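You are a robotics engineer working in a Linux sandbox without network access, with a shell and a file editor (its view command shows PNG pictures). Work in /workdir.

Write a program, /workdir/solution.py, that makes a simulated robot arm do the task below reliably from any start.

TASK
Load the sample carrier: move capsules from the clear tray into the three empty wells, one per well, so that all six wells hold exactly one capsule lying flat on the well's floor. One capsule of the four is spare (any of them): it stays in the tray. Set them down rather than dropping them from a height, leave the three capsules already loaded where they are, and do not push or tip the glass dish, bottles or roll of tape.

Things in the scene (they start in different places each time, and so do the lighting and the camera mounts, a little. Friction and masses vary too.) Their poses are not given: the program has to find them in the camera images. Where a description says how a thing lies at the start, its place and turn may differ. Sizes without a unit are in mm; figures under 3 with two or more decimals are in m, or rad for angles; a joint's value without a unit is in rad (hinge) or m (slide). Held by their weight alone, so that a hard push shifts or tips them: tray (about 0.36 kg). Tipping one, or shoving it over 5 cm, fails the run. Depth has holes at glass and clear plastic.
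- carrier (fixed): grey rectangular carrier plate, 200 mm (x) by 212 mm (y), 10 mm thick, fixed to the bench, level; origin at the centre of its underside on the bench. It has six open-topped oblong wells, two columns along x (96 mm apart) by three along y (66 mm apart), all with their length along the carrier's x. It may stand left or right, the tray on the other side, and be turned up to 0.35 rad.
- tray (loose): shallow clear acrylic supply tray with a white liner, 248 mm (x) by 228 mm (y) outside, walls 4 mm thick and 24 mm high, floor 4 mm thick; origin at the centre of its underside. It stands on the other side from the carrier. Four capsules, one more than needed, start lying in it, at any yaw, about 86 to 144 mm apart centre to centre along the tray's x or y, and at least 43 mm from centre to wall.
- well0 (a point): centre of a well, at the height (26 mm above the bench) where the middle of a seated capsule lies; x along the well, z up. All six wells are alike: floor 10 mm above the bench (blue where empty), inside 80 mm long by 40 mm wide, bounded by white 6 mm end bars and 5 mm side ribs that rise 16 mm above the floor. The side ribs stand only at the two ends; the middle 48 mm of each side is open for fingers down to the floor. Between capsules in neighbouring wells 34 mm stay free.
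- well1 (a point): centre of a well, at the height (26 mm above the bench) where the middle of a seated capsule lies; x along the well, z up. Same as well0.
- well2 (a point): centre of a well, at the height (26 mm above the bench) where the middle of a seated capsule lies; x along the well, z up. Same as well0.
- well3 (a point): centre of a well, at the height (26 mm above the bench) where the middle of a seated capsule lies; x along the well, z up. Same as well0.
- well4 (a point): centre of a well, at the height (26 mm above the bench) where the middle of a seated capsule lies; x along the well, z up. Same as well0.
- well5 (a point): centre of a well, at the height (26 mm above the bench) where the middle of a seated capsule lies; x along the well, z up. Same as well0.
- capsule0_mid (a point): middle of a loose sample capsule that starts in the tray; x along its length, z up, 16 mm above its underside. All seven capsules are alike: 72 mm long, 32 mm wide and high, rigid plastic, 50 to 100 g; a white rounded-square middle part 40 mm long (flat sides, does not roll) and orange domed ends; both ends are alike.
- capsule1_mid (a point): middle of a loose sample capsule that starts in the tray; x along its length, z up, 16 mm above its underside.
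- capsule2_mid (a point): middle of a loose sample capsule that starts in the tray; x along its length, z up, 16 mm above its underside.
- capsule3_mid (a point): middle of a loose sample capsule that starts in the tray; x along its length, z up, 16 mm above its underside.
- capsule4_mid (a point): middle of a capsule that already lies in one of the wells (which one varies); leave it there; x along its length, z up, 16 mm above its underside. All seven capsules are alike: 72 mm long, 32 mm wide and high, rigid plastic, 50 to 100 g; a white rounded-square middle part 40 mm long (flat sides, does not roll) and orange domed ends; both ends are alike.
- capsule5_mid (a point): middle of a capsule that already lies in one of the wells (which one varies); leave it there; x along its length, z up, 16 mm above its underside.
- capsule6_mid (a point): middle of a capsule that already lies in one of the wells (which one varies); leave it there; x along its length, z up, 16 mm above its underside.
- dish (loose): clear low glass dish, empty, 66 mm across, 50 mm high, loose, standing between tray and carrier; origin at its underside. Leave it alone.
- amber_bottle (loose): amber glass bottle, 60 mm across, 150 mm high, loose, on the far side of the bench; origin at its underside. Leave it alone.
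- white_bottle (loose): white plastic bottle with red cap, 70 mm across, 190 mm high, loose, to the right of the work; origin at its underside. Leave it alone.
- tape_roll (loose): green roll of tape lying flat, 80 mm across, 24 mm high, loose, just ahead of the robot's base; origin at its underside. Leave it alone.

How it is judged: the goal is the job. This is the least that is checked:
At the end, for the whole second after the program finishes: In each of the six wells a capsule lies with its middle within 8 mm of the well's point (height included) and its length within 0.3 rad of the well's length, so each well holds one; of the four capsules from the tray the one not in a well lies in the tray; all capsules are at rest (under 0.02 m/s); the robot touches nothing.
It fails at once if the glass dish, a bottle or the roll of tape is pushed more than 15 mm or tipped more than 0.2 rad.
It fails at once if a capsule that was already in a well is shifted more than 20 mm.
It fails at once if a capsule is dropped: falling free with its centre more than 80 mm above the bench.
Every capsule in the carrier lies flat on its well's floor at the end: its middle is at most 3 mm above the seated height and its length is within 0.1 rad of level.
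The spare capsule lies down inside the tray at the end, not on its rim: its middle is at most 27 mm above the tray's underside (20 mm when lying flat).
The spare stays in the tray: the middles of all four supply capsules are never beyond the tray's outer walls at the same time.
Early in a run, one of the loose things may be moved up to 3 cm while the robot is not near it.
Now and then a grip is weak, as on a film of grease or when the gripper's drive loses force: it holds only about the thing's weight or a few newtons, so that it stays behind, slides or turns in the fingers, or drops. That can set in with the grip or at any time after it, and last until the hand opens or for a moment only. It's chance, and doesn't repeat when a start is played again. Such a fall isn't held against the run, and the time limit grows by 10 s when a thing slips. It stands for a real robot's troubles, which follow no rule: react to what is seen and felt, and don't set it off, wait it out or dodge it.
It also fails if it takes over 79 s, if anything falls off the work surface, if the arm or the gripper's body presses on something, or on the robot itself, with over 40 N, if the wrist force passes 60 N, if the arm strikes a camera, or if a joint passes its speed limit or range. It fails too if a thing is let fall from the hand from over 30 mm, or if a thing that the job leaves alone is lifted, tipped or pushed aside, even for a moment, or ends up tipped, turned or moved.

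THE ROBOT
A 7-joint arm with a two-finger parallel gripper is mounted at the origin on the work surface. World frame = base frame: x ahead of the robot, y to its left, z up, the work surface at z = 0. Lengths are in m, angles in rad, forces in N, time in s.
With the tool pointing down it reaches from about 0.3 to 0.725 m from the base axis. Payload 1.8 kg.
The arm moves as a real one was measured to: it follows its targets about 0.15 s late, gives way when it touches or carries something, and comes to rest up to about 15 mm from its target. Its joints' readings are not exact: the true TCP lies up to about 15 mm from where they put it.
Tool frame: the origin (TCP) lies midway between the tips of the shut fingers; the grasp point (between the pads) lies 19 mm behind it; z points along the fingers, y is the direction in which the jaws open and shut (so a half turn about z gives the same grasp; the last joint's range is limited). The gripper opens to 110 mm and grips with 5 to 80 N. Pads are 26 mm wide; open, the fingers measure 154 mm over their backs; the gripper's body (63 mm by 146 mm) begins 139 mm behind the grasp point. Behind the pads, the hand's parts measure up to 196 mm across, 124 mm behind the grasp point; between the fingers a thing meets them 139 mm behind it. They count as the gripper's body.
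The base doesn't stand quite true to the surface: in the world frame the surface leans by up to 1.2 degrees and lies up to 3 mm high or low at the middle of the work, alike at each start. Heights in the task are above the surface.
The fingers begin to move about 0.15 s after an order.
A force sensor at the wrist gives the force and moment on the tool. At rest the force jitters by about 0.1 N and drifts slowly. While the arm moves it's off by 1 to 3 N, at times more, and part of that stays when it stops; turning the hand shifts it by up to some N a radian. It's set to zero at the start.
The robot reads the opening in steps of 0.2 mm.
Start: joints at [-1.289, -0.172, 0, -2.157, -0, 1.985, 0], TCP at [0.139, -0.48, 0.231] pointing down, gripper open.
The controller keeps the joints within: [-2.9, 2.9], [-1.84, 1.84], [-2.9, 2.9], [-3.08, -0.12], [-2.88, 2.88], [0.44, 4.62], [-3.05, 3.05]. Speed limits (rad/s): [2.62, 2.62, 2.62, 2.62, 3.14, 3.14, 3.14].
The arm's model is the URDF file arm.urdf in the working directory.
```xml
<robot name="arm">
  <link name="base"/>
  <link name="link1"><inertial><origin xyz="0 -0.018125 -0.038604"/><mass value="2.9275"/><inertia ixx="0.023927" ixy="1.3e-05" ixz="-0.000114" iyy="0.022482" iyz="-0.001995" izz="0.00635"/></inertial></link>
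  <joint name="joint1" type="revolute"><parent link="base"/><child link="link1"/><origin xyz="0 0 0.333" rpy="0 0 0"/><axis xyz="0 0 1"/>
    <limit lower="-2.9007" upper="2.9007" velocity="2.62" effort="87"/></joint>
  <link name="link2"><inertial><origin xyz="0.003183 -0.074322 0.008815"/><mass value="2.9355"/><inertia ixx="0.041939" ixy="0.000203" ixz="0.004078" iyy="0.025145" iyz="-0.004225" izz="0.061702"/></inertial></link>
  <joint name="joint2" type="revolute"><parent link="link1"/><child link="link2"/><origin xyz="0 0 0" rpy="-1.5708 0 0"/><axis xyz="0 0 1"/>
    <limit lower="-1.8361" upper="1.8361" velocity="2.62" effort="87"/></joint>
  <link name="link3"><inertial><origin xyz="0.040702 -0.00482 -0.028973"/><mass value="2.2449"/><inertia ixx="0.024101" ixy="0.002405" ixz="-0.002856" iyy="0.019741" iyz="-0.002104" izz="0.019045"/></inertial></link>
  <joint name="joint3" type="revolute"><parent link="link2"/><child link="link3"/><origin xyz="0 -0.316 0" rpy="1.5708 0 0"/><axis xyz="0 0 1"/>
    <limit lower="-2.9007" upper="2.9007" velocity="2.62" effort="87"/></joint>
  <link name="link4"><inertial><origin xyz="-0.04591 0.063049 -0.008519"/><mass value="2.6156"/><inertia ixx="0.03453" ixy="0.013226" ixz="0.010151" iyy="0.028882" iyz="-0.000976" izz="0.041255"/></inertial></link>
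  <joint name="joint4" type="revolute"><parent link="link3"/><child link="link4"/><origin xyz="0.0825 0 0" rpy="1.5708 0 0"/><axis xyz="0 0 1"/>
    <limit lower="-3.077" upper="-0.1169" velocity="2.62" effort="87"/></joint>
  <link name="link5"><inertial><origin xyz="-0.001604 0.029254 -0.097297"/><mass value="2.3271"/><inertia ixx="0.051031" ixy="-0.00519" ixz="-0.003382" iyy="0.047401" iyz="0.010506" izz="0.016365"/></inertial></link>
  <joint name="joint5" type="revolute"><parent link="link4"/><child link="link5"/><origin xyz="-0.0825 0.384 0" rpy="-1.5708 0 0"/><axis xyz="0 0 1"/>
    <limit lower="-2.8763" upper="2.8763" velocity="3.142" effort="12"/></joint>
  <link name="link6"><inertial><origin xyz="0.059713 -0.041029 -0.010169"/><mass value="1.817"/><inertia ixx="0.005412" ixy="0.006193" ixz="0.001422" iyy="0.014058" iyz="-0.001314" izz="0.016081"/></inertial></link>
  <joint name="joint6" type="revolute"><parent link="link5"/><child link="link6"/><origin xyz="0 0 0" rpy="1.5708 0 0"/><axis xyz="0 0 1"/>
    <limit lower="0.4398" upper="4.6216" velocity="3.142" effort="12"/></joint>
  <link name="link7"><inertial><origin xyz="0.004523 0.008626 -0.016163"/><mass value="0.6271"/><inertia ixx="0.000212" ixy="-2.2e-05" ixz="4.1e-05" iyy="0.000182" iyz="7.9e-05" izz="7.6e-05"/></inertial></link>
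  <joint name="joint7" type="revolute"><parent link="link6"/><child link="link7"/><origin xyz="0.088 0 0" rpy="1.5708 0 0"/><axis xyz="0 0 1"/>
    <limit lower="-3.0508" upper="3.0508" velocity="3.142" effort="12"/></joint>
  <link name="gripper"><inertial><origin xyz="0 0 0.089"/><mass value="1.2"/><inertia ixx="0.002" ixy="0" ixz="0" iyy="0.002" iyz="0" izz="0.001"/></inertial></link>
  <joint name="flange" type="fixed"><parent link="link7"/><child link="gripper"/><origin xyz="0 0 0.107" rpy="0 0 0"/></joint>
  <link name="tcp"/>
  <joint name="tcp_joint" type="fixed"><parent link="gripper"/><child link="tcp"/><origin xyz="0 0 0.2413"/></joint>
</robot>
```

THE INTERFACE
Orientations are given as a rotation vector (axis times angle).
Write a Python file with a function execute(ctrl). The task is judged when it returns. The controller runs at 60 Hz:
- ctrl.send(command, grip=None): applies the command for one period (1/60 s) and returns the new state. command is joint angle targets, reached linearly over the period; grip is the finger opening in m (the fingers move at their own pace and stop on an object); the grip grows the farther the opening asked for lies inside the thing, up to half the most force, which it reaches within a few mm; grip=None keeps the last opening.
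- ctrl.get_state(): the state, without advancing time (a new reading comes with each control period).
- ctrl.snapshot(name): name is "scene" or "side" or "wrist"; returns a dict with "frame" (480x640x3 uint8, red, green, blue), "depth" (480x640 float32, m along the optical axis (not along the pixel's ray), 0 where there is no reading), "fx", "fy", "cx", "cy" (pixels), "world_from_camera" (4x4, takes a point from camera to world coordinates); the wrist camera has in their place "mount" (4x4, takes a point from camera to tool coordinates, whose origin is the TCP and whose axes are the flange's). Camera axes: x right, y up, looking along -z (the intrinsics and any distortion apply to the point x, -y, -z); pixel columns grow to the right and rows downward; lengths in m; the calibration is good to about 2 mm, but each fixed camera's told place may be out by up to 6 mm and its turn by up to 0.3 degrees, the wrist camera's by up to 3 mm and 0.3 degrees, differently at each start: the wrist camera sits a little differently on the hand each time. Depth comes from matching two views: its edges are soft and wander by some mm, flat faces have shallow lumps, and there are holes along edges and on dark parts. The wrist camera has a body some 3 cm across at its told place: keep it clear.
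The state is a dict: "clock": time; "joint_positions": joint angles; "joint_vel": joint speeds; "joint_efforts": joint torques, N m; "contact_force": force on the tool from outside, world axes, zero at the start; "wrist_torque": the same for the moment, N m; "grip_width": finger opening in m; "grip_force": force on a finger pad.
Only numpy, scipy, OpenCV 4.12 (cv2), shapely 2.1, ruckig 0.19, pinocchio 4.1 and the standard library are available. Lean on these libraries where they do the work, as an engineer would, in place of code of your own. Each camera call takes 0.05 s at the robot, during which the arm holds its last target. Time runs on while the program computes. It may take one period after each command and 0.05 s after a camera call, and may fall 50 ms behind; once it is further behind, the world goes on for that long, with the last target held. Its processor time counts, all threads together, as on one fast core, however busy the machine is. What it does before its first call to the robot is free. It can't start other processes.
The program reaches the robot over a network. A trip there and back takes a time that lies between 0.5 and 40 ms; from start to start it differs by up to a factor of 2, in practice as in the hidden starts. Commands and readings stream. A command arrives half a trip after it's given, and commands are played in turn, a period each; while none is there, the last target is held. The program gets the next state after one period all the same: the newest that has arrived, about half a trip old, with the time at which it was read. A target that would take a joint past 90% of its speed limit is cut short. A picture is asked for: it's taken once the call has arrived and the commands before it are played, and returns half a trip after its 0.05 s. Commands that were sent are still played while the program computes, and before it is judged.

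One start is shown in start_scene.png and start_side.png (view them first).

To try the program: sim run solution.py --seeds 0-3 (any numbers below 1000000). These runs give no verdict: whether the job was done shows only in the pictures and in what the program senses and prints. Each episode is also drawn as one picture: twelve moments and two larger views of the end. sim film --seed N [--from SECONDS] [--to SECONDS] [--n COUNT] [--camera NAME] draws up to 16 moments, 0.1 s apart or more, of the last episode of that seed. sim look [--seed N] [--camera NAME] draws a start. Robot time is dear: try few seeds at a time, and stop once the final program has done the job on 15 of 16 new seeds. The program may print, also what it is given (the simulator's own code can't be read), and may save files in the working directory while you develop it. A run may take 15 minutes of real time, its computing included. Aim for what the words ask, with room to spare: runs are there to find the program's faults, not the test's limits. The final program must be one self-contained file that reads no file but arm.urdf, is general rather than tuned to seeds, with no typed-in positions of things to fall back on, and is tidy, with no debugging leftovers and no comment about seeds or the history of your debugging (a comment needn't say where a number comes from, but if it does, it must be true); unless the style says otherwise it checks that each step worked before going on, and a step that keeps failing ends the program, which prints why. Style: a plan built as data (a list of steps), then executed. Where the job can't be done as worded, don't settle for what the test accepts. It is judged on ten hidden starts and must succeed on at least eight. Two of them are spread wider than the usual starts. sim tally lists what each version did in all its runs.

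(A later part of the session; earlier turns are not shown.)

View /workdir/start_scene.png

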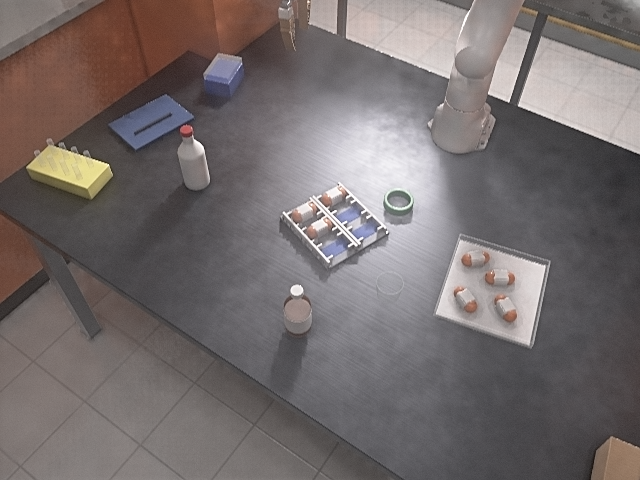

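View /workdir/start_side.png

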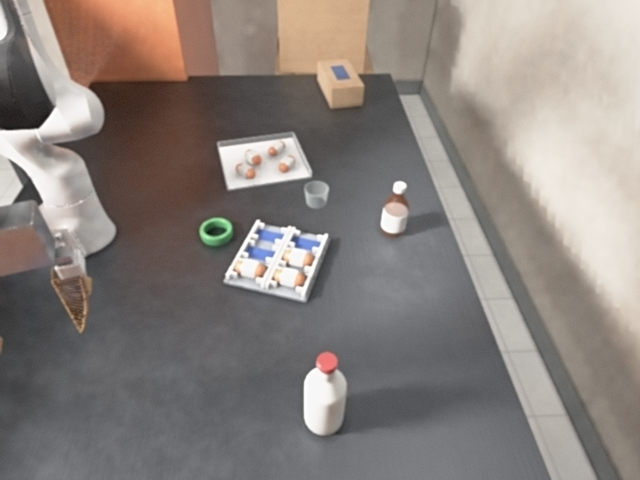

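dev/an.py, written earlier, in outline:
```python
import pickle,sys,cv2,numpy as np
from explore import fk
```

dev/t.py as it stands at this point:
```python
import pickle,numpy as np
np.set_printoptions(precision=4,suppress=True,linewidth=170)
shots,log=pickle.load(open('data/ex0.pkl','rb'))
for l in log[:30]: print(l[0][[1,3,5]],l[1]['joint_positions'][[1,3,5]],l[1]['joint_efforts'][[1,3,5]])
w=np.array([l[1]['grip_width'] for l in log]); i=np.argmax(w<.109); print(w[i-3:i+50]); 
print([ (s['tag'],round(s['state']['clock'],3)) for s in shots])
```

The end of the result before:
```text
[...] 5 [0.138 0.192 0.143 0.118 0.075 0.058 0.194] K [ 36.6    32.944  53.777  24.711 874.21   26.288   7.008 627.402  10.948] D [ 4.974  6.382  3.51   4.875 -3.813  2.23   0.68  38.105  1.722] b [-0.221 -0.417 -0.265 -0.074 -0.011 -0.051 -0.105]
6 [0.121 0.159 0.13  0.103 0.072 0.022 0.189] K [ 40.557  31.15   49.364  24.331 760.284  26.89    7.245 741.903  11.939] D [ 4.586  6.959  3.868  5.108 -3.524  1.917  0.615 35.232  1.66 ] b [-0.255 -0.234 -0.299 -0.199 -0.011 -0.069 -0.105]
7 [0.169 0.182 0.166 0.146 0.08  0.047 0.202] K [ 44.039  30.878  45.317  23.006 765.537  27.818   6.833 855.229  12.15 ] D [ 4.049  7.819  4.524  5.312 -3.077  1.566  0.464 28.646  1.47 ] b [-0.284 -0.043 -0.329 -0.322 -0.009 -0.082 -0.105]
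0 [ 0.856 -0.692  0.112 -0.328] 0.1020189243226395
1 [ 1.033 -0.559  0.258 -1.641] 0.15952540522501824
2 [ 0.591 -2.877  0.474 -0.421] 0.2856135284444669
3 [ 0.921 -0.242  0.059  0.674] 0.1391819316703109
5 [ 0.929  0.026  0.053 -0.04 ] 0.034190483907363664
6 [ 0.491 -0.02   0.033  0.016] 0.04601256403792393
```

```bash
cd /workdir; cat > dev/t.py <<'E'
import pickle,numpy as np,cv2,sys
sys.path.insert(0,'dev')
from an import cloud
out=[]
for f,tag,box in(('data/ex0.pkl','h',(250,0,610,280)),('data/ex1.pkl','e',(70,0,430,280))):
    shots,log=pickle.load(open(f,'rb')); s=[x for x in shots if x['name']=='wrist' and x['tag']==tag][0]
    P,T,_=cloud(s); h=P[...,2]-(.031*(P[...,0]-.5)+.012*P[...,1]+.008)
    dd=cv2.applyColorMap(np.clip((h+.005)/.05*255,0,255).astype('u1'),cv2.COLORMAP_TURBO); dd[s['depth']==0]=0
    cr=lambda a:cv2.resize(a[box[1]:box[3],box[0]:box[2]],None,fx=2.5,fy=2.5,interpolation=cv2.INTER_NEAREST)
    out.append(np.hstack([cr(s['frame'][...,::-1]),cr(dd)]))
    hsv=cv2.cvtColor(s['frame'],cv2.COLOR_RGB2HSV)
    if tag=='h': print(hsv[60:105:2,435].tolist(),hsv[280:330:4,280].tolist(),hsv[50,360])
cv2.imwrite('dev/m1.png',np.vstack(out))
E
python3 dev/t.py
```

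View /workdir/dev/m1.png

```text
[[10, 7, 233], [10, 7, 235], [12, 5, 235], [6, 5, 236], [10, 6, 237], [10, 6, 238], [10, 6, 237], [9, 7, 239], [11, 8, 244], [12, 13, 255], [9, 48, 240], [9, 100, 205], [10, 113, 228], [10, 115, 241], [10, 117, 244], [10, 118, 247], [10, 115, 250], [10, 109, 252], [10, 99, 252], [10, 83, 255], [10, 83, 255], [10, 97, 255], [9, 108, 254]] [[14, 151, 71], [14, 98, 107], [14, 71, 119], [14, 50, 153], [14, 64, 124], [14, 62, 128], [14, 67, 125], [13, 59, 130], [13, 49, 134], [14, 52, 103], [13, 87, 73], [15, 83, 95], [14, 31, 138]] [113 121 206]
```

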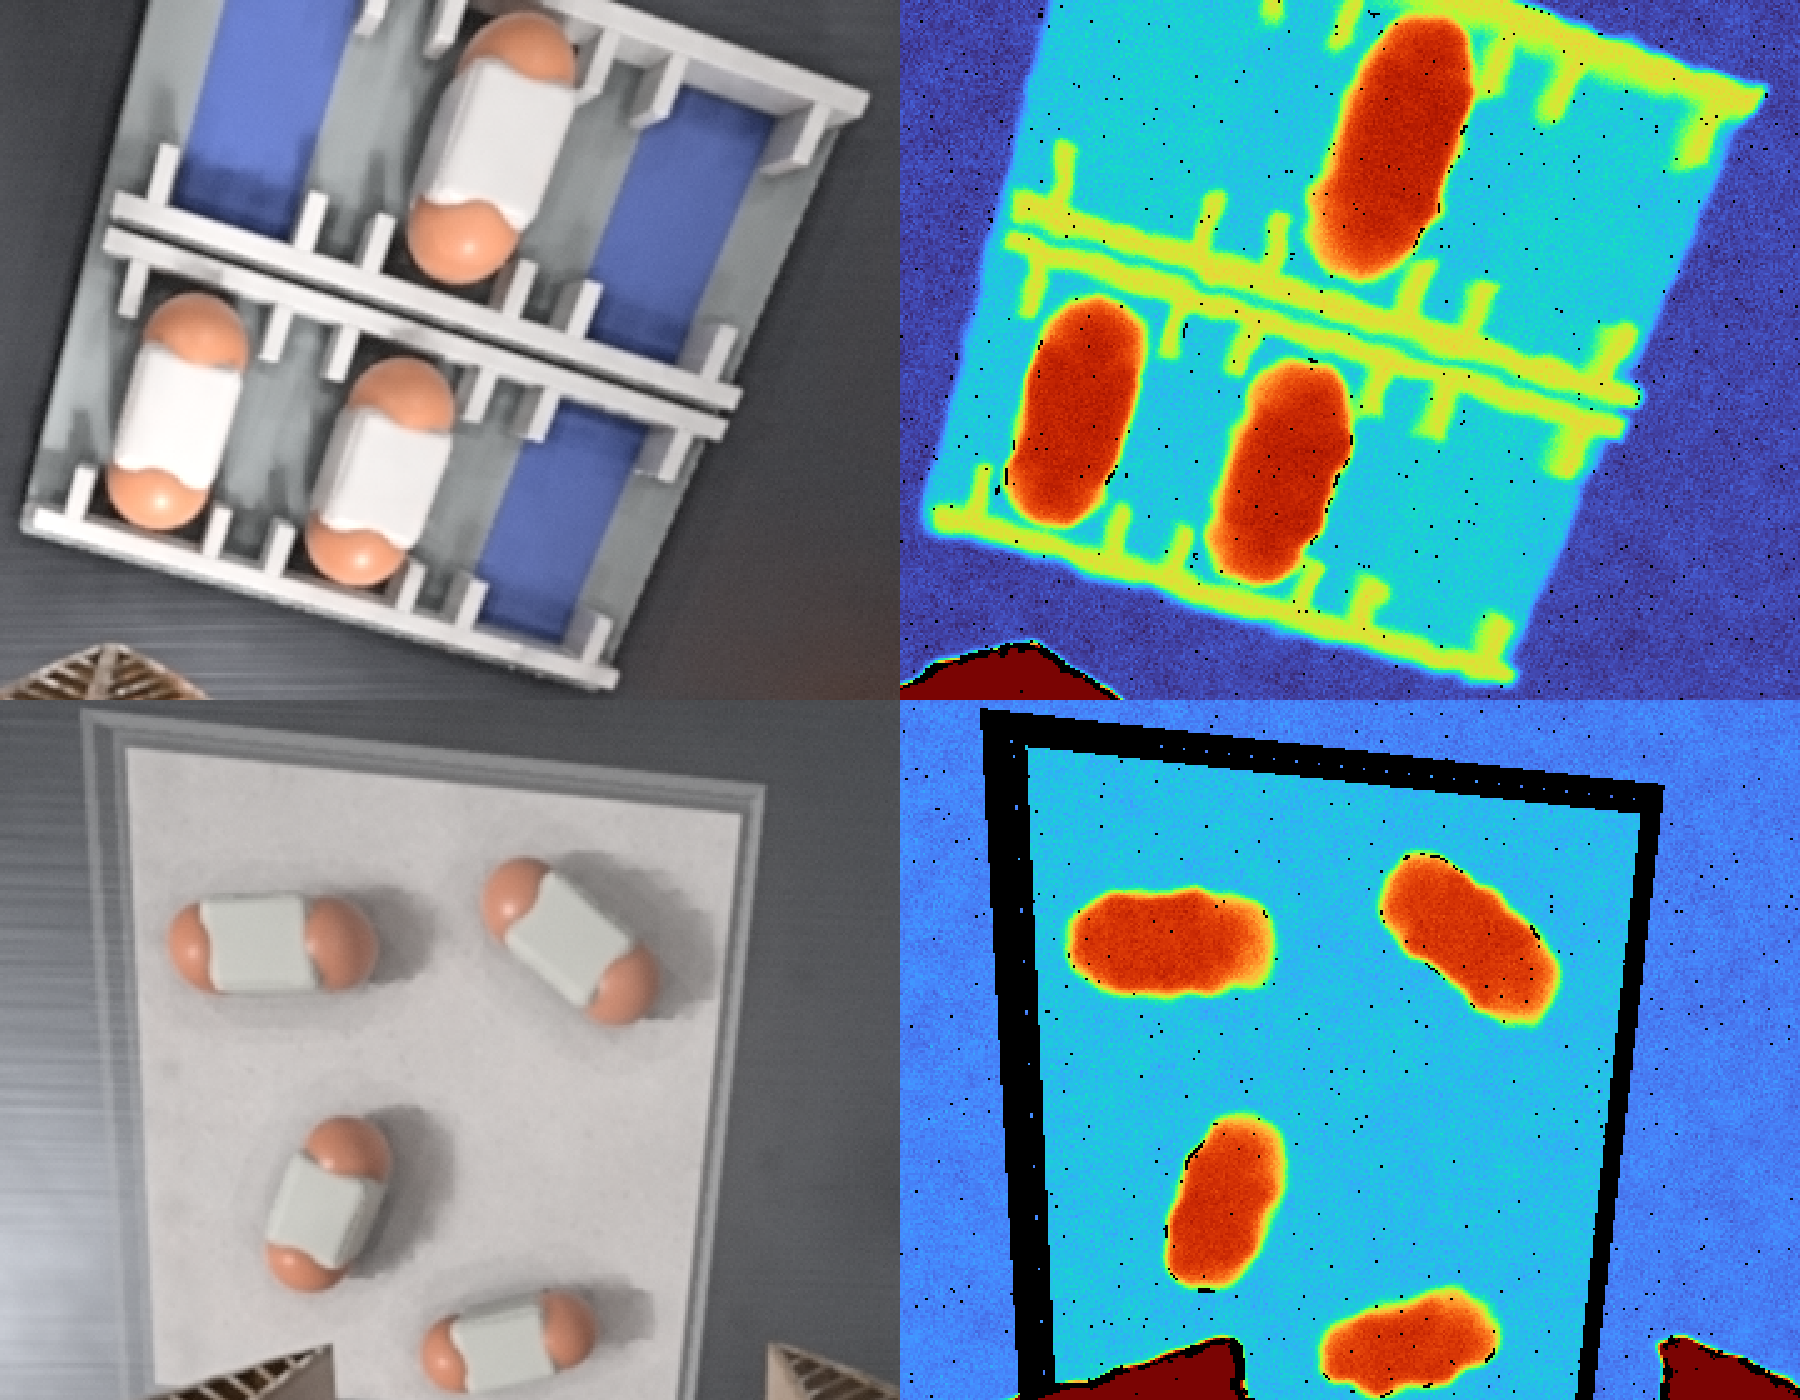

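```bash
cd /workdir; cat > dev/armsim.py <<'E'
import pickle,sys,numpy as np,pinocchio as pin
from collections import deque
m=pin.buildModelFromUrdf('/workdir/arm.urdf'); d=m.createData(); G=m.getFrameId('gripper')
KQ=np.array([40,30,50,25,35,25,10.]);DQ=np.array([4,6,5,5,3,2,1.]);KX=np.array([750]*3+[15]*3);DX=np.array([37]*3+[2]*3)
class Sim:
    def __init__(s,q,F,b,delay=5,arm=(.1,.1,.1,.1,.05,.05,.04)):
        s.q=np.array(q);s.v=np.zeros(7);s.F=np.array(F);s.b=np.array(b);s.buf=deque([s.q.copy()]*delay);s.t=0;s.arm=np.diag(arm);s.f=np.zeros(7)
    def get_state(s): return dict(clock=s.t,joint_positions=s.q.copy(),joint_vel=s.v.copy(),contact_force=np.zeros(3),grip_width=.11,grip_force=0.)
    def send(s,c,grip=None):
        s.buf.append(np.array(c)); c=s.buf.popleft(); h=1/180
        J=pin.computeFrameJacobian(m,d,s.q,G,pin.LOCAL_WORLD_ALIGNED); K=np.diag(KQ)+J.T*KX@J; D=np.diag(DQ)+J.T*DX@J
        M=pin.crba(m,d,s.q); M=np.triu(M)+np.triu(M,1).T+s.arm; A=M+h*D
        C=pin.nonLinearEffects(m,d,s.q,s.v).copy()-pin.computeGeneralizedGravity(m,d,s.q)
        Ai=np.linalg.inv(A)*h
        for _ in range(3):
            v=Ai@(M@s.v/h+K@(c-s.q)-s.b-C+s.f)
            for it in range(4):
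                for j in range(7):
                    n=min(s.F[j],max(-s.F[j],s.f[j]-v[j]/Ai[j,j])); v+=Ai[:,j]*(n-s.f[j]); s.f[j]=n
            s.v=v; s.q=s.q+h*v
        s.t+=1/60; return s.get_state()
if __name__=='__main__':
    from scipy.optimize import least_squares
    np.set_printoptions(precision=3,suppress=True,linewidth=170)
    log=pickle.load(open('data/ex0.pkl','rb'))[1]
    Q=np.array([l[0] for l in log]); M=np.array([l[1]['joint_positions'] for l in log])
    def r(x):
        s=Sim(M[0],x[:7],x[7:]); return (np.array([s.send(q)['joint_positions'] for q in Q])-M)[::3].ravel()
    x=np.r_[.6,1,.6,.9,.6,.9,.45,0,-.5,0,0,0,0,0]
    o=least_squares(r,x,diff_step=None,x_scale=1,max_nfev=12,jac=lambda x:(lambda r0:np.array([(r(x+.02*e)-r0)/.02 for e in np.eye(14)]).T)(r(x)))
    print(o.x,o.fun.reshape(-1,7).std(0)*1e3)
E
time python3 dev/armsim.py
for s in 3 4 5 6 7 8 9 10 11 12 13 14; do sim look --seed $s; done | tail -1
python3 - <<'E'
import cv2,numpy as np
im=[cv2.imread(f'/workdir/pics/look_{i}.png')[80:420,90:600] for i in range(4,16)]
cv2.imwrite('/workdir/dev/m1.png',np.vstack([np.hstack(im[i:i+3]) for i in range(0,12,3)]))
import pickle
o=[]
for f in (0,1):
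  shots,_=pickle.load(open(f'/workdir/data/ex{f}.pkl','rb'))
  o.append(np.hstack([np.where(s['depth'][...,None]>0,s['frame'][...,::-1],np.uint8([255,0,255])) for s in shots[:2]]))
cv2.imwrite('/workdir/dev/m2.png',np.vstack(o))
E
```

View /workdir/dev/m1.png

View /workdir/dev/m2.png

```text
[ 1.369  1.221  0.272  1.099  2.073  0.909  0.649 -0.35  -1.489 -0.152  0.829 -1.395  0.049  0.116] [ 3.848  2.115  2.071  1.502  0.06   2.043 14.262]
picture: /workdir/pics/look_15.png

real	0m32.306s
user	0m34.962s
sys	0m0.117s
```

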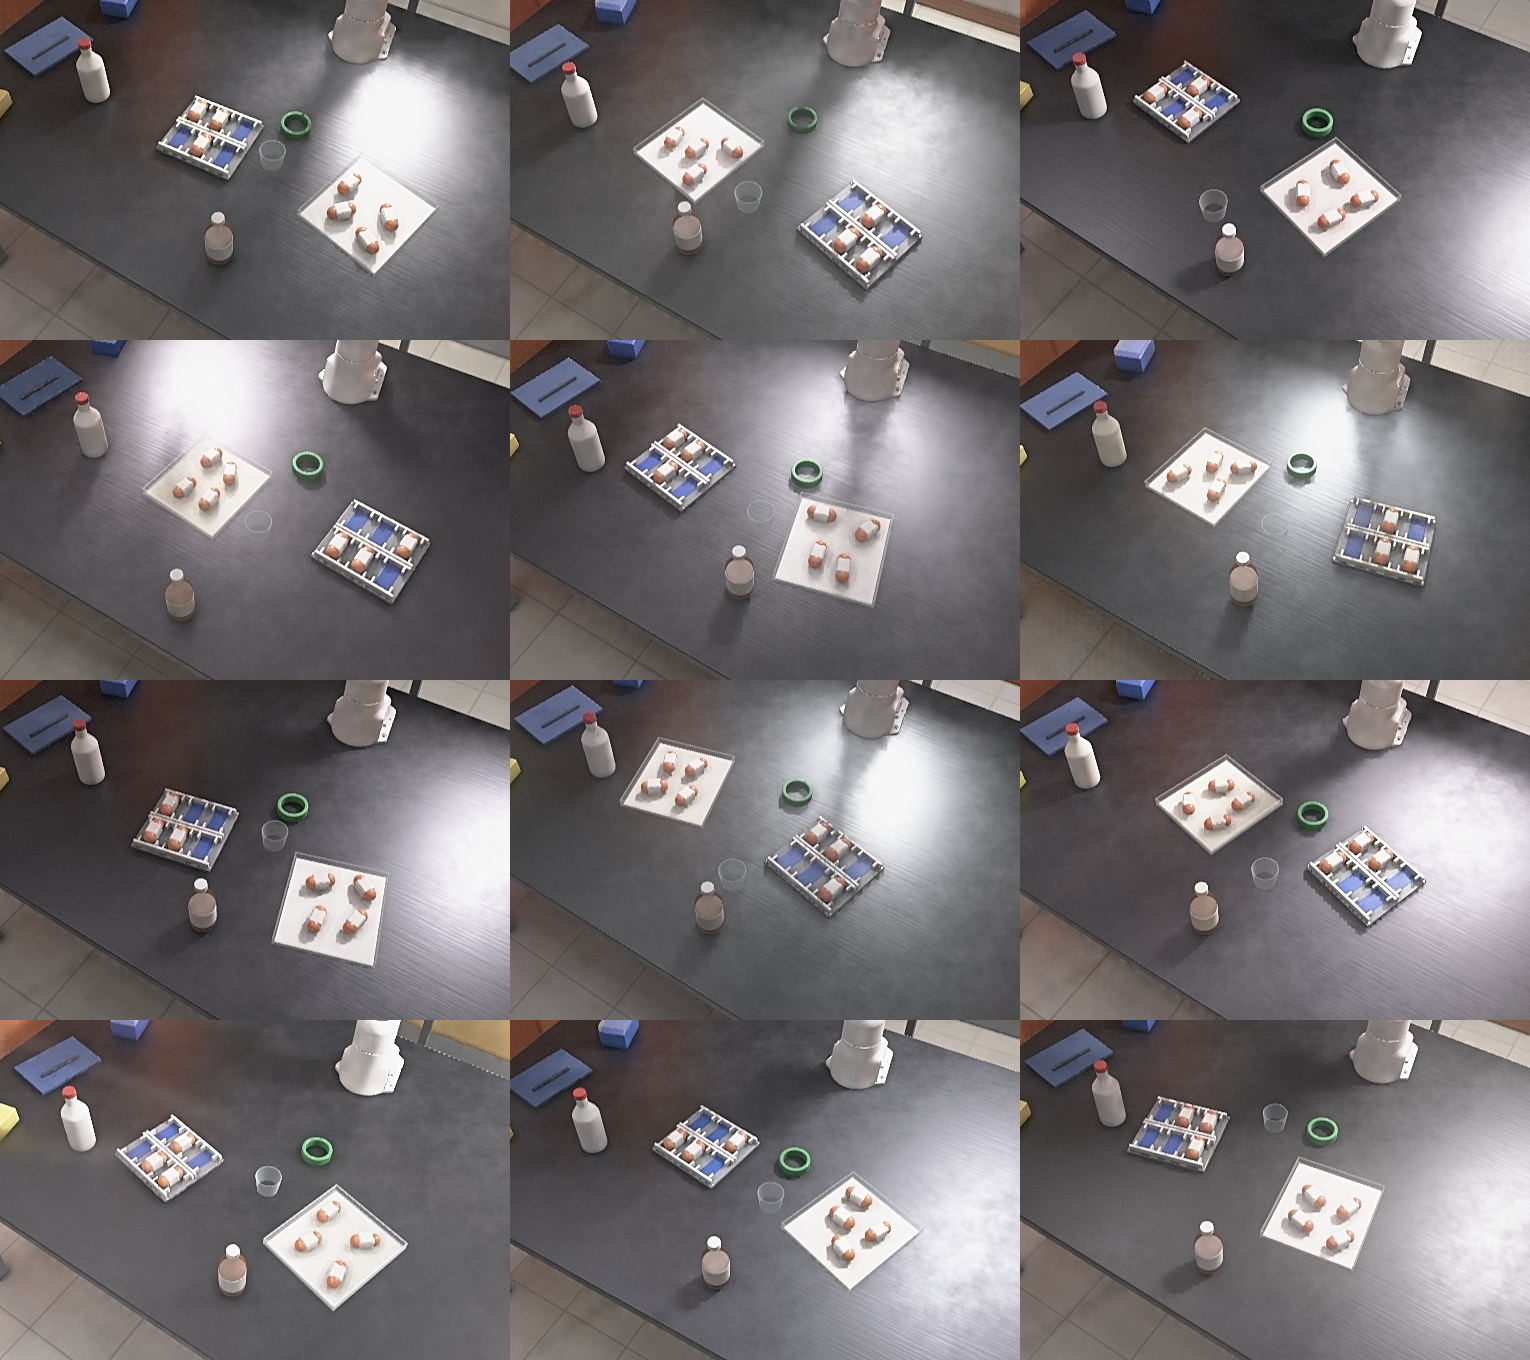

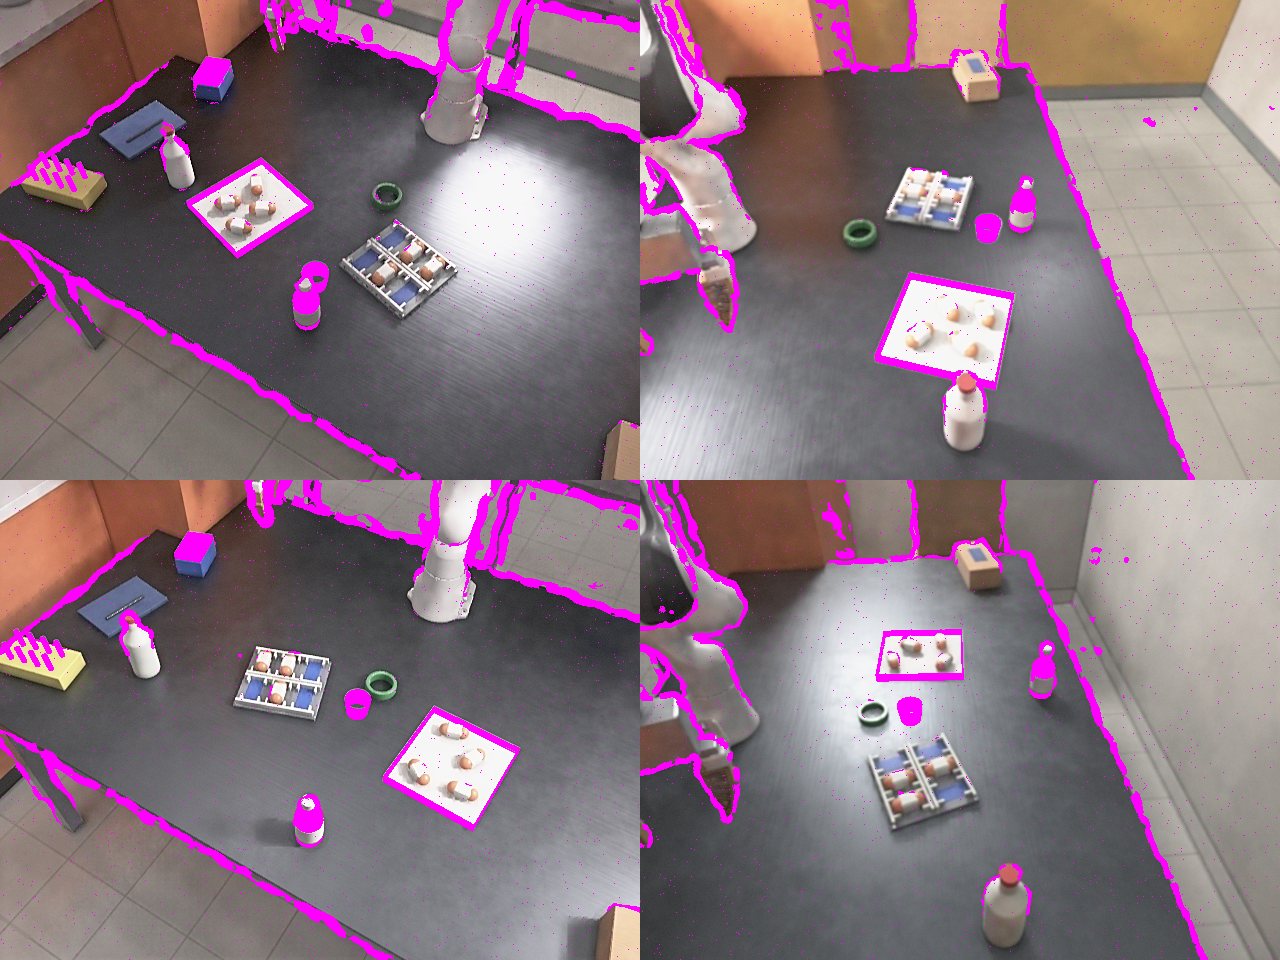

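```bash
cd /workdir; cat > dev/fit3.py <<'E'
import sys; sys.path.insert(0,'dev')
import armsim as A, numpy as np,pickle
from scipy.optimize import least_squares
np.set_printoptions(precision=3,suppress=True,linewidth=170)
log=pickle.load(open('data/ex0.pkl','rb'))[1]
Q=np.array([l[0] for l in log]); M=np.array([l[1]['joint_positions'] for l in log])
def r(x):
    A.KQ[6]=x[14]*10;A.DQ[6]=x[15];A.KX=np.r_[[750]*3,[x[16]*15]*3];A.DX=np.r_[[37*x[18]]*3,[x[17]*2]*3]
    s=A.Sim(M[0],abs(x[:7]),x[7:14]); return (np.array([s.send(q)['joint_positions'] for q in Q])-M)[::3].ravel()
x=np.r_[.6,1,.6,.9,.9,.9,.45,0,-1.5,0,.8,0,0,0,1,1,1,1,1]
o=least_squares(r,x,max_nfev=12,loss='soft_l1',f_scale=.002,jac=lambda x:(lambda r0:np.array([(r(x+.02*e)-r0)/.02 for e in np.eye(len(x))]).T)(r(x)))
print(o.x,o.fun.reshape(-1,7).std(0)*1e3)
R=o.fun.reshape(-1,7)
for i in range(0,len(R),6): print(i,Q[3*i,6].round(3),R[i]*1e3)
E
python3 dev/fit3.py
```

```text
[ 1.31   1.046  0.258  1.08   0.9    0.78   0.281 -0.515 -1.472 -0.327  0.806 -0.213  0.039  0.044  0.43   0.528  0.639  0.659  1.334] [2.096 1.67  1.747 0.988 0.007 1.665 8.985]
0 0.0 [ 0.004  0.032  0.009 -0.    -0.    -0.    -0.   ]
6 0.0 [0.017 0.695 0.346 1.193 0.009 0.008 0.004]
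12 0.0 [ 0.011 -2.288  0.391  1.091 -0.001 -7.164  0.014]
18 -0.002 [ 0.007  1.875  0.38  -0.415  0.008 -0.38   0.01 ]
24 -0.056 [-1.439 -1.814  6.786 -0.292  0.007 -0.736  0.112]
30 -0.192 [ 5.429 -0.405 -1.195 -0.458  0.003 -0.755 -0.35 ]
36 -0.337 [ 8.657 -0.172 -5.132 -0.782 -0.011  0.694  2.533]
42 -0.412 [ 5.832 -0.163 -5.654 -0.106 -0.014 -0.005  3.163]
48 -0.418 [ 2.002  0.518 -2.38   0.493 -0.003 -0.442  1.988]
54 -0.418 [ 1.347  1.018 -0.82   0.867 -0.015 -0.517  0.034]
60 -0.418 [ 0.443  1.022 -0.82   1.044 -0.008 -0.707 -0.115]
66 -0.418 [ 0.455  1.02  -0.824 -0.748 -0.01   1.962 -0.147]
72 -0.418 [ 0.477  1.926 -0.828 -0.095 -0.009  4.979 -0.159]
78 -0.418 [ 0.692 -0.893 -0.831  0.301 -0.01   1.449 -0.154]
84 -0.418 [ 0.768 -0.878 -0.817 -0.331 -0.003 -0.046 -0.159]
90 -0.418 [ 0.78  -0.879 -0.825 -0.345  0.002  0.091 -0.153]
96 -0.399 [ 0.925 -0.882 -0.823 -0.332 -0.007  0.098 -0.151]
102 -0.222 [ 6.434 -5.496 -0.832 -1.446 -0.01  -3.336  0.209]
108 -0.03 [ 1.521 -3.969 -0.941 -3.458 -0.007 -3.297 -1.713]
114 -0.0 [ 0.8    4.504 -1.256  0.06  -0.002  1.838  0.947]
120 -0.0 [ 1.063 -0.257 -0.259  0.089 -0.002  1.243  0.939]
126 0.0 [ 0.406 -0.444 -0.263  0.083 -0.01   1.244  0.942]
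132 0.078 [ 2.772  0.146 -0.259  0.071 -0.01   1.224  0.322]
138 0.297 [ 4.817  5.476 -0.646  3.953 -0.02   1.227 -1.493]
144 0.416 [ 0.201  2.981 -0.847  2.339 -0.015  1.241 -0.685]
150 0.418 [-0.384 -0.265 -0.089 -0.415  0.001  1.244  0.3  ]
156 0.418 [-0.527 -0.275  0.342 -0.525 -0.002  1.233  0.303]
162 0.418 [-0.533 -0.28   0.338 -0.526 -0.016  1.238  0.282]
168 0.418 [-0.53   3.252  0.337 -0.07   0.002  2.657  0.29 ]
174 0.418 [-0.481  1.112  0.357  1.149 -0.011  2.164  0.287]
180 0.418 [-0.299 -0.598  0.349  0.267  0.005  0.238  0.294]
186 0.418 [-0.294 -0.549  0.336 -0.15  -0.001 -0.522  0.283]
192 0.418 [-0.3   -0.551  0.334 -0.141 -0.014 -0.51   0.296]
198 0.311 [-0.423 -0.553  0.338 -0.14  -0.006 -0.519 -0.004]
204 -0.151 [-1.099 -0.539  0.361 -0.159  0.    -0.567 -0.749]
210 -0.639 [-1.087 -0.541  0.334 -0.143 -0.009 -0.563  0.97 ]
216 -0.782 [-1.118 -0.551  0.358 -0.151 -0.008 -0.565  0.846]
222 -0.782 [-1.096 -0.544  0.335 -0.167 -0.006 -0.564 -0.645]
228 -0.782 [-1.092 -0.543  0.346 -0.165 -0.004 -0.573 -0.673]
234 -0.747 [-1.1   -0.549  0.343 -0.153  0.    -0.557 -0.648]
240 -0.431 [-1.099 -0.553  0.16  -0.133 -0.003 -0.549 -0.971]
246 0.211 [-1.102 -0.544  0.122 -0.146  0.002 -0.568 -2.557]
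252 0.939 [-1.096 -0.549  0.118 -0.132 -0.017 -0.558 40.217]
258 1.454 [-1.086 -0.548  0.12  -0.14  -0.005 -0.562 61.699]
264 1.616 [-1.096 -0.552  0.13  -0.136 -0.013 -0.557  0.414]
270 1.618 [-1.1   -0.537  0.124 -0.151 -0.004 -0.569 -2.201]
276 1.618 [-1.109 -0.544  0.123 -0.148 -0.009 -0.564 -2.338]
282 1.599 [-1.113 -0.558  0.125 -0.141  0.    -0.557 -2.375]
288 1.288 [-1.042 -0.262  0.36  -1.016 -0.001  3.585 -2.351]
294 0.748 [-1.035  3.269  0.431  1.561 -0.002  4.022 -0.024]
300 0.437 [-1.038  1.476  0.409  1.129  0.008  1.203  0.87 ]
306 0.418 [-1.033  0.993  0.421  0.655 -0.003  0.005 -0.616]
312 0.418 [-1.015  1.001  0.421  0.66   0.001 -0.012 -1.033]
318 0.418 [-1.022  1.01   0.422  0.647 -0.012 -0.018 -0.981]
324 0.418 [-1.02   0.106  0.43   0.37  -0.01  -0.009 -0.976]
330 0.418 [-1.017 -5.149  0.415 -2.842  0.002 -2.795 -0.908]
336 0.418 [-1.026 -0.381  0.423 -0.986 -0.002 -0.835 -0.921]
342 0.418 [-1.022  0.559  0.434 -0.13  -0.006 -0.2   -0.868]
348 0.418 [-1.024  0.573  0.421 -0.135 -0.014 -0.113 -0.858]
354 0.398 [-1.033  0.578  0.292 -0.114 -0.005 -0.107 -0.869]
360 0.229 [ 4.287  0.569 -6.287 -0.13  -0.007 -0.126  1.461]
366 -0.069 [-1.756  0.568  2.41  -0.102 -0.009 -0.129  2.652]
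372 -0.327 [-1.936  0.567  4.341  0.311 -0.014 -0.121  1.137]
378 -0.417 [ 0.91   0.579  4.447  0.304  0.004 -0.103  0.968]
384 -0.418 [ 2.383  0.571  1.194  0.309 -0.005 -0.131  0.93 ]
390 -0.418 [ 3.308  0.579  1.127  0.299 -0.01  -0.155  0.925]
```

```bash
cd /workdir; cat > dev/p1_arm.py <<'E'
"""Load the sample carrier: move capsules from the supply tray into the empty wells.

The fixed cameras say roughly where things are; everything fine is measured with the wrist camera
from just above the spot, so the errors of the joint readings drop out. The job is a list of steps
(see build_plan). Each step checks its result; after a failed one the hand is freed, the bench is
surveyed again and a new list is built from what is seen.
"""
import itertools
from collections import Counter, deque
from dataclasses import dataclass
from typing import Callable

import cv2
import numpy as np
import pinocchio as pin
import ruckig
import shapely
from scipy import ndimage
from scipy.optimize import least_squares
from scipy.spatial import cKDTree
from scipy.spatial.transform import Rotation

cv2.setNumThreads(1)

DT = 1 / 60
UP = np.array([0.0, 0.0, 1.0])

# Sizes of the things (m).
RADIUS = 0.016                  # half a capsule's width
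HALF_BODY = 0.020               # from a capsule's middle to the centre of a dome
WELL_XY = np.array([(x, y) for x in (-0.048, 0.048) for y in (-0.066, 0.0, 0.066)])
WELL_FLOOR, RIB_TOP, SEAT_HEIGHT = 0.010, 0.026, 0.026
TRAY_INSIDE = (0.220, 0.240)
TRAY_FLOOR, TRAY_WALL = 0.004, 0.024
DISH_HEIGHT = 0.050

# The hand (m).
GRIP_DEPTH = 0.010              # the fingertips reach this far past a held capsule's middle
SQUEEZE = 0.020                 # opening asked for to grip
HOLDING = (0.027, 0.040)        # openings that mean a capsule is between the pads
WIDE = 0.110                    # opening that keeps the fingers out of the picture

# Heights of the fingertips above the bench (m).
SURVEY_HEIGHT = 0.27
CARRY_HEIGHT = 0.080

MAX_FAILURES = 4                # of any one step


class StepFailed(Exception):
    """A step did not have the result it should have."""


def unit(v):
    return v / np.linalg.norm(v)


def wrap(angle, period=2 * np.pi):
    return (angle + period / 2) % period - period / 2


def heading(yaw):
    return np.array([np.cos(yaw), np.sin(yaw), 0.0])


def transform(T, points):
    return points @ T[:3, :3].T + T[:3, 3]


def untransform(T, points):
    return (points - T[:3, 3]) @ T[:3, :3]


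def frame(origin, yaw, up):
    """Frame whose z is `up` and whose x is turned by `yaw`."""
    T = np.eye(4)
    T[:3, :3] = (Rotation.from_rotvec(tilt_of(up)) * Rotation.from_euler("z", yaw)).as_matrix()
    T[:3, 3] = origin
    return T


def tilt_of(up):
    """Rotation vector that takes the vertical to `up`."""
    return np.cross(UP, up) / np.sinc(np.arccos(np.clip(up[2], -1, 1)) / np.pi)


def hand_pose(tcp, yaw, up=UP):
    """A pose of the hand is (x, y, z, yaw, tilt about x, tilt about y); the fingers point along -up."""
    return np.r_[tcp, yaw, tilt_of(up)[:2]]


def pose_matrix(pose):
    T = np.eye(4)
    T[:3, :3] = pin.exp3(np.r_[pose[4:], 0]) @ pin.exp3(pose[3] * UP) * [1, -1, -1]
    T[:3, 3] = pose[:3]
    return T


def shifted(pose, offset):
    return pose + np.r_[offset, 0, 0, 0]


# ---------------------------------------------------------------------------------------- the arm

class Arm:
    """Moves the hand along straight lines and makes up for the arm's lag and joint friction."""

    # The arm acts as springs and dampers at the joints and at the flange, with dry friction in the
    # joints; the figures are approximate, from fits to logged motion.
    JOINT_K = np.diag([40.0, 30, 50, 25, 35, 25, 5])
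    JOINT_D = np.diag([4.0, 6, 5, 5, 3, 2, 0.55])
    FLANGE_K = np.array([750.0] * 3 + [10] * 3)
    FLANGE_D = np.array([45.0] * 3 + [1.3] * 3)
    FRICTION = np.array([0.9, 0.95, 0.3, 0.9, 0.4, 0.72, 0.26])
    DELAY = 6                   # periods from a command to its effect on the readings
    GAIN, INTEGRAL_GAIN = 0.4, 2.5

    # Speed and acceleration of the TCP (m/s, m/s^2) and of turning (rad/s, rad/s^2).
    FREE = (0.55, 1.2, 1.5, 3.5)
    LOADED = (0.35, 0.7, 1.2, 2.5)
    NEAR = (0.10, 0.35, 0.6, 2.0)
    FEELING = (0.018, 0.15, 0.2, 1.0)

    def __init__(self, ctrl):
        self.model = pin.buildModelFromUrdf("arm.urdf")
        self.data = self.model.createData()
        self.tcp_id = self.model.getFrameId("tcp")
        self.flange_id = self.model.getFrameId("gripper")
        self.low = self.model.lowerPositionLimit + 0.06
        self.high = self.model.upperPositionLimit - 0.06
        self.ctrl = ctrl
        self.state = ctrl.get_state()
        self.q = np.array(self.state["joint_positions"])
        self.velocity = np.zeros(7)
        self.history = deque([self.q] * self.DELAY, self.DELAY)
        self.integral = np.zeros(7)
        self.command = self.q
        self.opening = WIDE
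        T = self.tool()
        self.pose = hand_pose(T[:3, 3], np.arctan2(T[1, 0], T[0, 0]), -T[:3, 2])

    def forward(self, q):
        pin.framesForwardKinematics(self.model, self.data, np.asarray(q))
        return self.data.oMf[self.tcp_id].homogeneous

    def tool(self):
        """The tool frame according to the joint readings."""
        return self.forward(self.state["joint_positions"])

    def jacobian(self, q, frame_id):
        return pin.computeFrameJacobian(self.model, self.data, q, frame_id, pin.LOCAL_WORLD_ALIGNED)

    def inverse(self, pose, q):
        """Joint angles for a pose, starting from q with joint 3 left as it is; None if out of reach."""
        goal = pose_matrix(pose)
        for _ in range(40):
            T = self.forward(q)
            error = np.r_[goal[:3, 3] - T[:3, 3], pin.log3(goal[:3, :3] @ T[:3, :3].T)]
            if np.abs(error).max() < 1e-6:
                return q
            J = np.delete(self.jacobian(q, self.tcp_id), 2, axis=1)
            step = np.insert(np.linalg.solve(J.T @ J + 1e-6 * np.eye(6), J.T @ error), 2, 0)
            q = np.clip(q + step / max(1, np.abs(step).max() / 0.4), self.low, self.high)
        return None

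    def reaches(self, pose):
        q = self.inverse(pose, self.q)
        return q is not None and q[3] < -0.6

    @property
    def force(self):
        return np.asarray(self.state["contact_force"])

    @property
    def holding(self):
        return self.opening == SQUEEZE and HOLDING[0] < self.state["grip_width"] < HOLDING[1]

    def tick(self, pose, correct=True):
        """One control period towards `pose`; without `correct` the arm yields to what it touches."""
        q = self.inverse(pose, self.q)
        if q is None:
            raise StepFailed(f"{np.round(pose[:3], 3)} is out of reach")
        velocity = (q - self.q) / DT
        acceleration = np.clip((velocity - self.velocity) / DT, -6, 6)
        error = self.history[0] - self.state["joint_positions"]
        if correct:
            self.integral = np.clip(self.integral + self.INTEGRAL_GAIN * DT * error, -0.05, 0.05)
        J = self.jacobian(q, self.flange_id)
        stiffness = self.JOINT_K + J.T * self.FLANGE_K @ J
        damping = self.JOINT_D + J.T * self.FLANGE_D @ J
        inertia = pin.crba(self.model, self.data, q)
        moving = np.clip(velocity / 0.008, -1, 1)
        slide = moving + (1 - np.abs(moving)) * np.clip(error / 0.002, -1, 1) * correct
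        torque = damping @ velocity + inertia @ acceleration + self.FRICTION * slide
        command = q + self.GAIN * error * correct + self.integral + np.linalg.solve(stiffness, torque)
        self.command = self.command + np.clip(command - self.command, -2.0 * DT, 2.0 * DT)
        self.state = self.ctrl.send(np.clip(self.command, self.low - 0.04, self.high + 0.04), self.opening)
        self.pose, self.q, self.velocity = pose, q, velocity
        self.history.append(q)

    @staticmethod
    def line(offset, pace):
        """Increments, one per period, of a smooth straight move by `offset`."""
        lengths = np.array([np.linalg.norm(offset[:3])] * 2 + [np.linalg.norm(offset[3:])] * 2)
        limits = (np.array(pace) / np.maximum(lengths, 1e-4)).reshape(2, 2).min(axis=0)
        request, trajectory = ruckig.InputParameter(1), ruckig.Trajectory(1)
        request.current_position, request.target_position = [0.0], [1.0]
        request.max_velocity, request.max_acceleration = [limits[0]], [limits[1]]
        request.max_jerk = [limits[1] / 0.15]
        ruckig.Ruckig(1).calculate(request, trajectory)
        times = np.minimum(np.arange(0, trajectory.duration + DT, DT), trajectory.duration)
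        return np.outer(np.diff([trajectory.at_time(t)[0][0] for t in times]), offset)

    def move(self, *poses, pace, until=None):
        """Go through the poses, rounding the corners; stops and returns True once `until()` holds."""
        steps = np.zeros((0, 6))
        for start, end in itertools.pairwise([self.pose, *poses]):
            leg = self.line(end - start, pace)
            overlap = min(len(steps) // 2, len(leg) // 2, 20)
            leg[:overlap] += steps[len(steps) - overlap:]
            steps = np.vstack([steps[:len(steps) - overlap], leg])
        for pose, step in zip(self.pose + np.cumsum(steps, axis=0), steps):
            self.tick(pose)
            if until is not None and until():
                periods = int(np.linalg.norm(step[:3]) / DT * 50)
                for share in np.linspace(1, 0, periods, endpoint=False):
                    self.tick(self.pose + share * step)
                return True
        return False

    def settle(self, tolerance=0.0007, timeout=0.9):
        """Wait until the hand is still and, if the time allows, within `tolerance` of its target."""
        for period in range(int(timeout / DT)):
            self.tick(self.pose)
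            near = np.linalg.norm(self.tool()[:3, 3] - self.pose[:3]) < tolerance
            if period >= self.DELAY and near and np.abs(self.state["joint_vel"]).max() < 0.012:
                return

    def wait(self, seconds):
        for _ in range(round(seconds / DT)):
            self.tick(self.pose, correct=False)

    def set_opening(self, opening):
        """Order an opening and wait until the fingers have stopped."""
        self.opening = opening
        self.wait(0.25)
        widths = deque(maxlen=6)
        for _ in range(60):
            self.wait(DT)
            widths.append(self.state["grip_width"])
            if len(widths) == widths.maxlen and np.ptp(widths) < 0.0005:
                return
E
cat > dev/tune.py <<'E'
import sys; sys.path.insert(0,'dev')
import armsim as A, numpy as np, time
from p1_arm import *
np.set_printoptions(precision=2,suppress=True,linewidth=170)
A.KQ[6]=4.3;A.DQ[6]=.53;A.KX=np.r_[[750]*3,[9.6]*3];A.DX=np.r_[[49]*3,[1.32]*3]
F=np.array([1.31,1.046,.3,1.08,.9,.78,.281]); b=np.array([-.5,-1.47,-.3,.8,-.1,.04,.04])
def trial(fs,dl,verbose=False):
    s=A.Sim([-1.289,-.1674,0,-2.156,0,1.985,0],F*fs,b,dl); a=Arm(s); out=[]
    def rep(*p,pace,st=True):
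        errs=[]; H=deque([a.pose]*6,6)
        def w(): errs.append(a.tool()[:3,3]-H[0][:3]); H.append(a.pose)
        t=s.t; a.move(*p,pace=pace,until=w); t1=s.t
        if st: a.settle()
        e=(a.tool()[:3,3]-a.pose[:3])*1e3; r=pin.log3(a.tool()[:3,:3]@pose_matrix(a.pose)[:3,:3].T)*1e3
        out.append((np.abs(errs)[:,:2].max()*1e3,np.linalg.norm(e),np.linalg.norm(r),s.t-t1))
        if verbose: print(round(t1-t,2),round(s.t-t1,2),np.abs(errs).max(0)*1e3,e,r)
    up=unit(np.array([-.03,-.01,1]))
    rep(shifted(a.pose,[0,0,.05]),hand_pose([.4,.2,.27],0),pace=a.FREE)
    for x,y,yaw in((.5,.25,1.),(.4,.2,-.7),(.6,.3,.2)):
        rep(hand_pose([x,y,.06],yaw,up),pace=a.FREE)
        rep(shifted(a.pose,[.003,-.002,-.01]),pace=a.NEAR)
        rep(shifted(a.pose,[0,0,-.04]),pace=a.NEAR)
        rep(shifted(a.pose,[0,0,.07]),pace=a.LOADED)
        rep(hand_pose([x,-.2,.08],0.2,up),pace=a.LOADED)
        rep(shifted(a.pose,[-.002,.003,-.035]),pace=a.NEAR)
        rep(shifted(a.pose,[.001,.001,0]),pace=a.NEAR)
        rep(shifted(a.pose,[0,0,-.025]),pace=a.FEELING,st=False)
        rep(shifted(a.pose,[0,0,.06]),hand_pose([.4,.2,.27],0),pace=a.FREE)
    o=np.array(out); near=[i for i in range(1,len(o)) if (i-1)%9 in(1,2,5,6,7)]
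    return np.r_[o[:,0].max(),o[near,0].mean(),o[near,0].max(),o[:,1].mean(),o[:,1].max(),o[:,2].mean(),o[:,3].mean()]
if __name__=='__main__':
    trial(1,5,True)
    for g,ki in((.4,2.5),(0,2),(.8,2.5),(.8,4),(1.2,4),(.4,1.2)):
        Arm.GAIN,Arm.INTEGRAL_GAIN=g,ki
        print(g,ki,*[trial(fs,dl) for fs,dl in((1,5),(.8,7),(1.3,4))])
E
time python3 dev/tune.py
```

```text
2.23 0.9 [ 6.31 10.44  2.15] [-0.49 -0.5   0.09] [-0.33 -0.16 -1.05]
1.25 0.9 [4.61 2.86 6.48] [-0.68 -0.23  0.23] [ 0.51  1.46 -0.05]
0.53 0.4 [0.7  1.37 0.96] [ 0.13  0.54 -0.39] [ 0.71 -0.92 -2.24]
0.85 0.12 [0.7  0.5  2.23] [0.5  0.3  0.25] [-0.08  0.02 -0.84]
0.82 0.22 [0.93 0.71 4.17] [-0.43 -0.47 -0.28] [-0.74  0.2  -0.73]
1.93 0.47 [1.1  9.45 0.55] [-0.08  0.64  0.2 ] [-1.26 -0.2   0.77]
0.82 0.15 [0.62 0.96 2.17] [ 0.04 -0.64  0.23] [-0.04  0.23 -1.52]
0.28 0.12 [0.21 0.61 0.23] [-0.31  0.04  0.2 ] [-0.02  0.27  1.84]
1.67 0.0 [0.33 0.24 0.6 ] [ 0.19 -0.24  0.12] [-0.05  0.06 -1.14]
1.75 0.62 [ 2.86 15.02  5.58] [-0.32 -0.58 -0.19] [ 1.03  0.73 -1.7 ]
1.07 0.4 [2.24 1.11 9.76] [-0.5  -0.1   0.47] [-0.96  1.24  0.9 ]
0.53 0.23 [0.56 1.51 0.44] [-0.05  0.62 -0.29] [-0.11  0.33 -0.13]
0.85 0.12 [0.82 0.57 1.75] [ 0.2   0.44 -0.  ] [ 0.79 -0.26 -0.8 ]
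0.82 0.28 [0.96 0.68 4.18] [-0.48 -0.44 -0.12] [-0.78  0.3  -0.15]
1.8 0.28 [1.16 9.94 0.66] [-0.23  0.6   0.22] [-1.36 -0.48  1.07]
0.82 0.12 [0.66 0.98 2.09] [-0.   -0.62  0.08] [-0.28  0.48 -2.89]
0.28 0.12 [0.17 0.6  0.08] [-0.25 -0.1   0.08] [-0.28  0.48  1.1 ]
1.67 0.0 [0.29 0.24 0.42] [ 0.17 -0.24  0.1 ] [-0.33  0.25 -1.17]
1.73 0.77 [ 2.54 13.4   4.72] [-0.46 -0.51 -0.08] [ 0.97  0.8  -1.77]
1.18 0.9 [9.72 4.96 5.33] [-1.11 -0.    0.43] [0.44 1.44 1.29]
0.53 0.18 [1.09 1.1  0.84] [ 0.1   0.67 -0.15] [ 0.01 -1.8  -2.23]
0.85 0.12 [0.79 0.58 2.27] [0.41 0.25 0.45] [-0.42 -0.48 -0.75]
0.82 0.2 [0.92 0.65 4.1 ] [-0.32 -0.42 -0.4 ] [-0.91 -0.03 -0.89]
2.08 0.42 [1.15 8.83 0.5 ] [-0.29  0.62  0.16] [-0.98  0.16  0.64]
0.82 0.18 [0.62 1.09 2.19] [ 0.07 -0.57  0.38] [ 0.18  0.04 -0.48]
0.28 0.12 [0.36 0.55 0.38] [-0.48  0.17  0.1 ] [0.33 0.46 2.38]
1.67 0.0 [0.49 0.18 0.6 ] [ 0.28 -0.15  0.12] [0.2  0.05 0.35]
1.82 0.62 [ 4.93 15.22  5.96] [-0.33 -0.52 -0.32] [ 1.29  1.15 -1.42]
0.4 2.5 [15.22  0.81  1.51  0.62  1.19  1.53  0.32] [12.55  0.78  1.47  0.8   1.29  1.92  0.73] [20.76  1.23  2.22  0.67  1.17  1.79  0.55]
0 2 [17.53  1.01  2.4   0.65  1.22  1.65  0.53] [16.34  0.7   1.43  0.57  1.29  2.1   0.55] [24.37  1.34  2.36  0.73  1.57  2.03  0.63]
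0.8 2.5 [14.    0.89  1.55  0.57  0.8   1.55  0.3 ] [11.39  2.31  4.29  2.66  4.66  3.44  0.8 ] [18.86  1.23  2.02  0.67  1.3   1.89  0.53]
0.8 4 [13.27  0.93  2.13  0.54  0.82  1.4   0.32] [237.6  147.43 200.39  82.96 196.75 104.31   0.8 ] [16.96  1.3   1.94  0.54  0.76  1.75  0.42]
1.2 4 [286.38 171.37 286.38 136.36 282.79 173.39   0.8 ] [353.73 218.32 313.33 221.92 321.15 251.94   0.8 ] [15.5   1.28  3.11  0.61  0.86  1.65  0.44]
0.4 1.2 [15.8   0.85  1.72  0.69  1.26  2.46  0.42] [9.56 1.14 2.25 1.24 3.01 2.32 0.74] [22.31  1.38  2.34  1.01  3.16  3.63  0.72]

real	0m18.312s
user	0m18.774s
sys	0m0.061s
```

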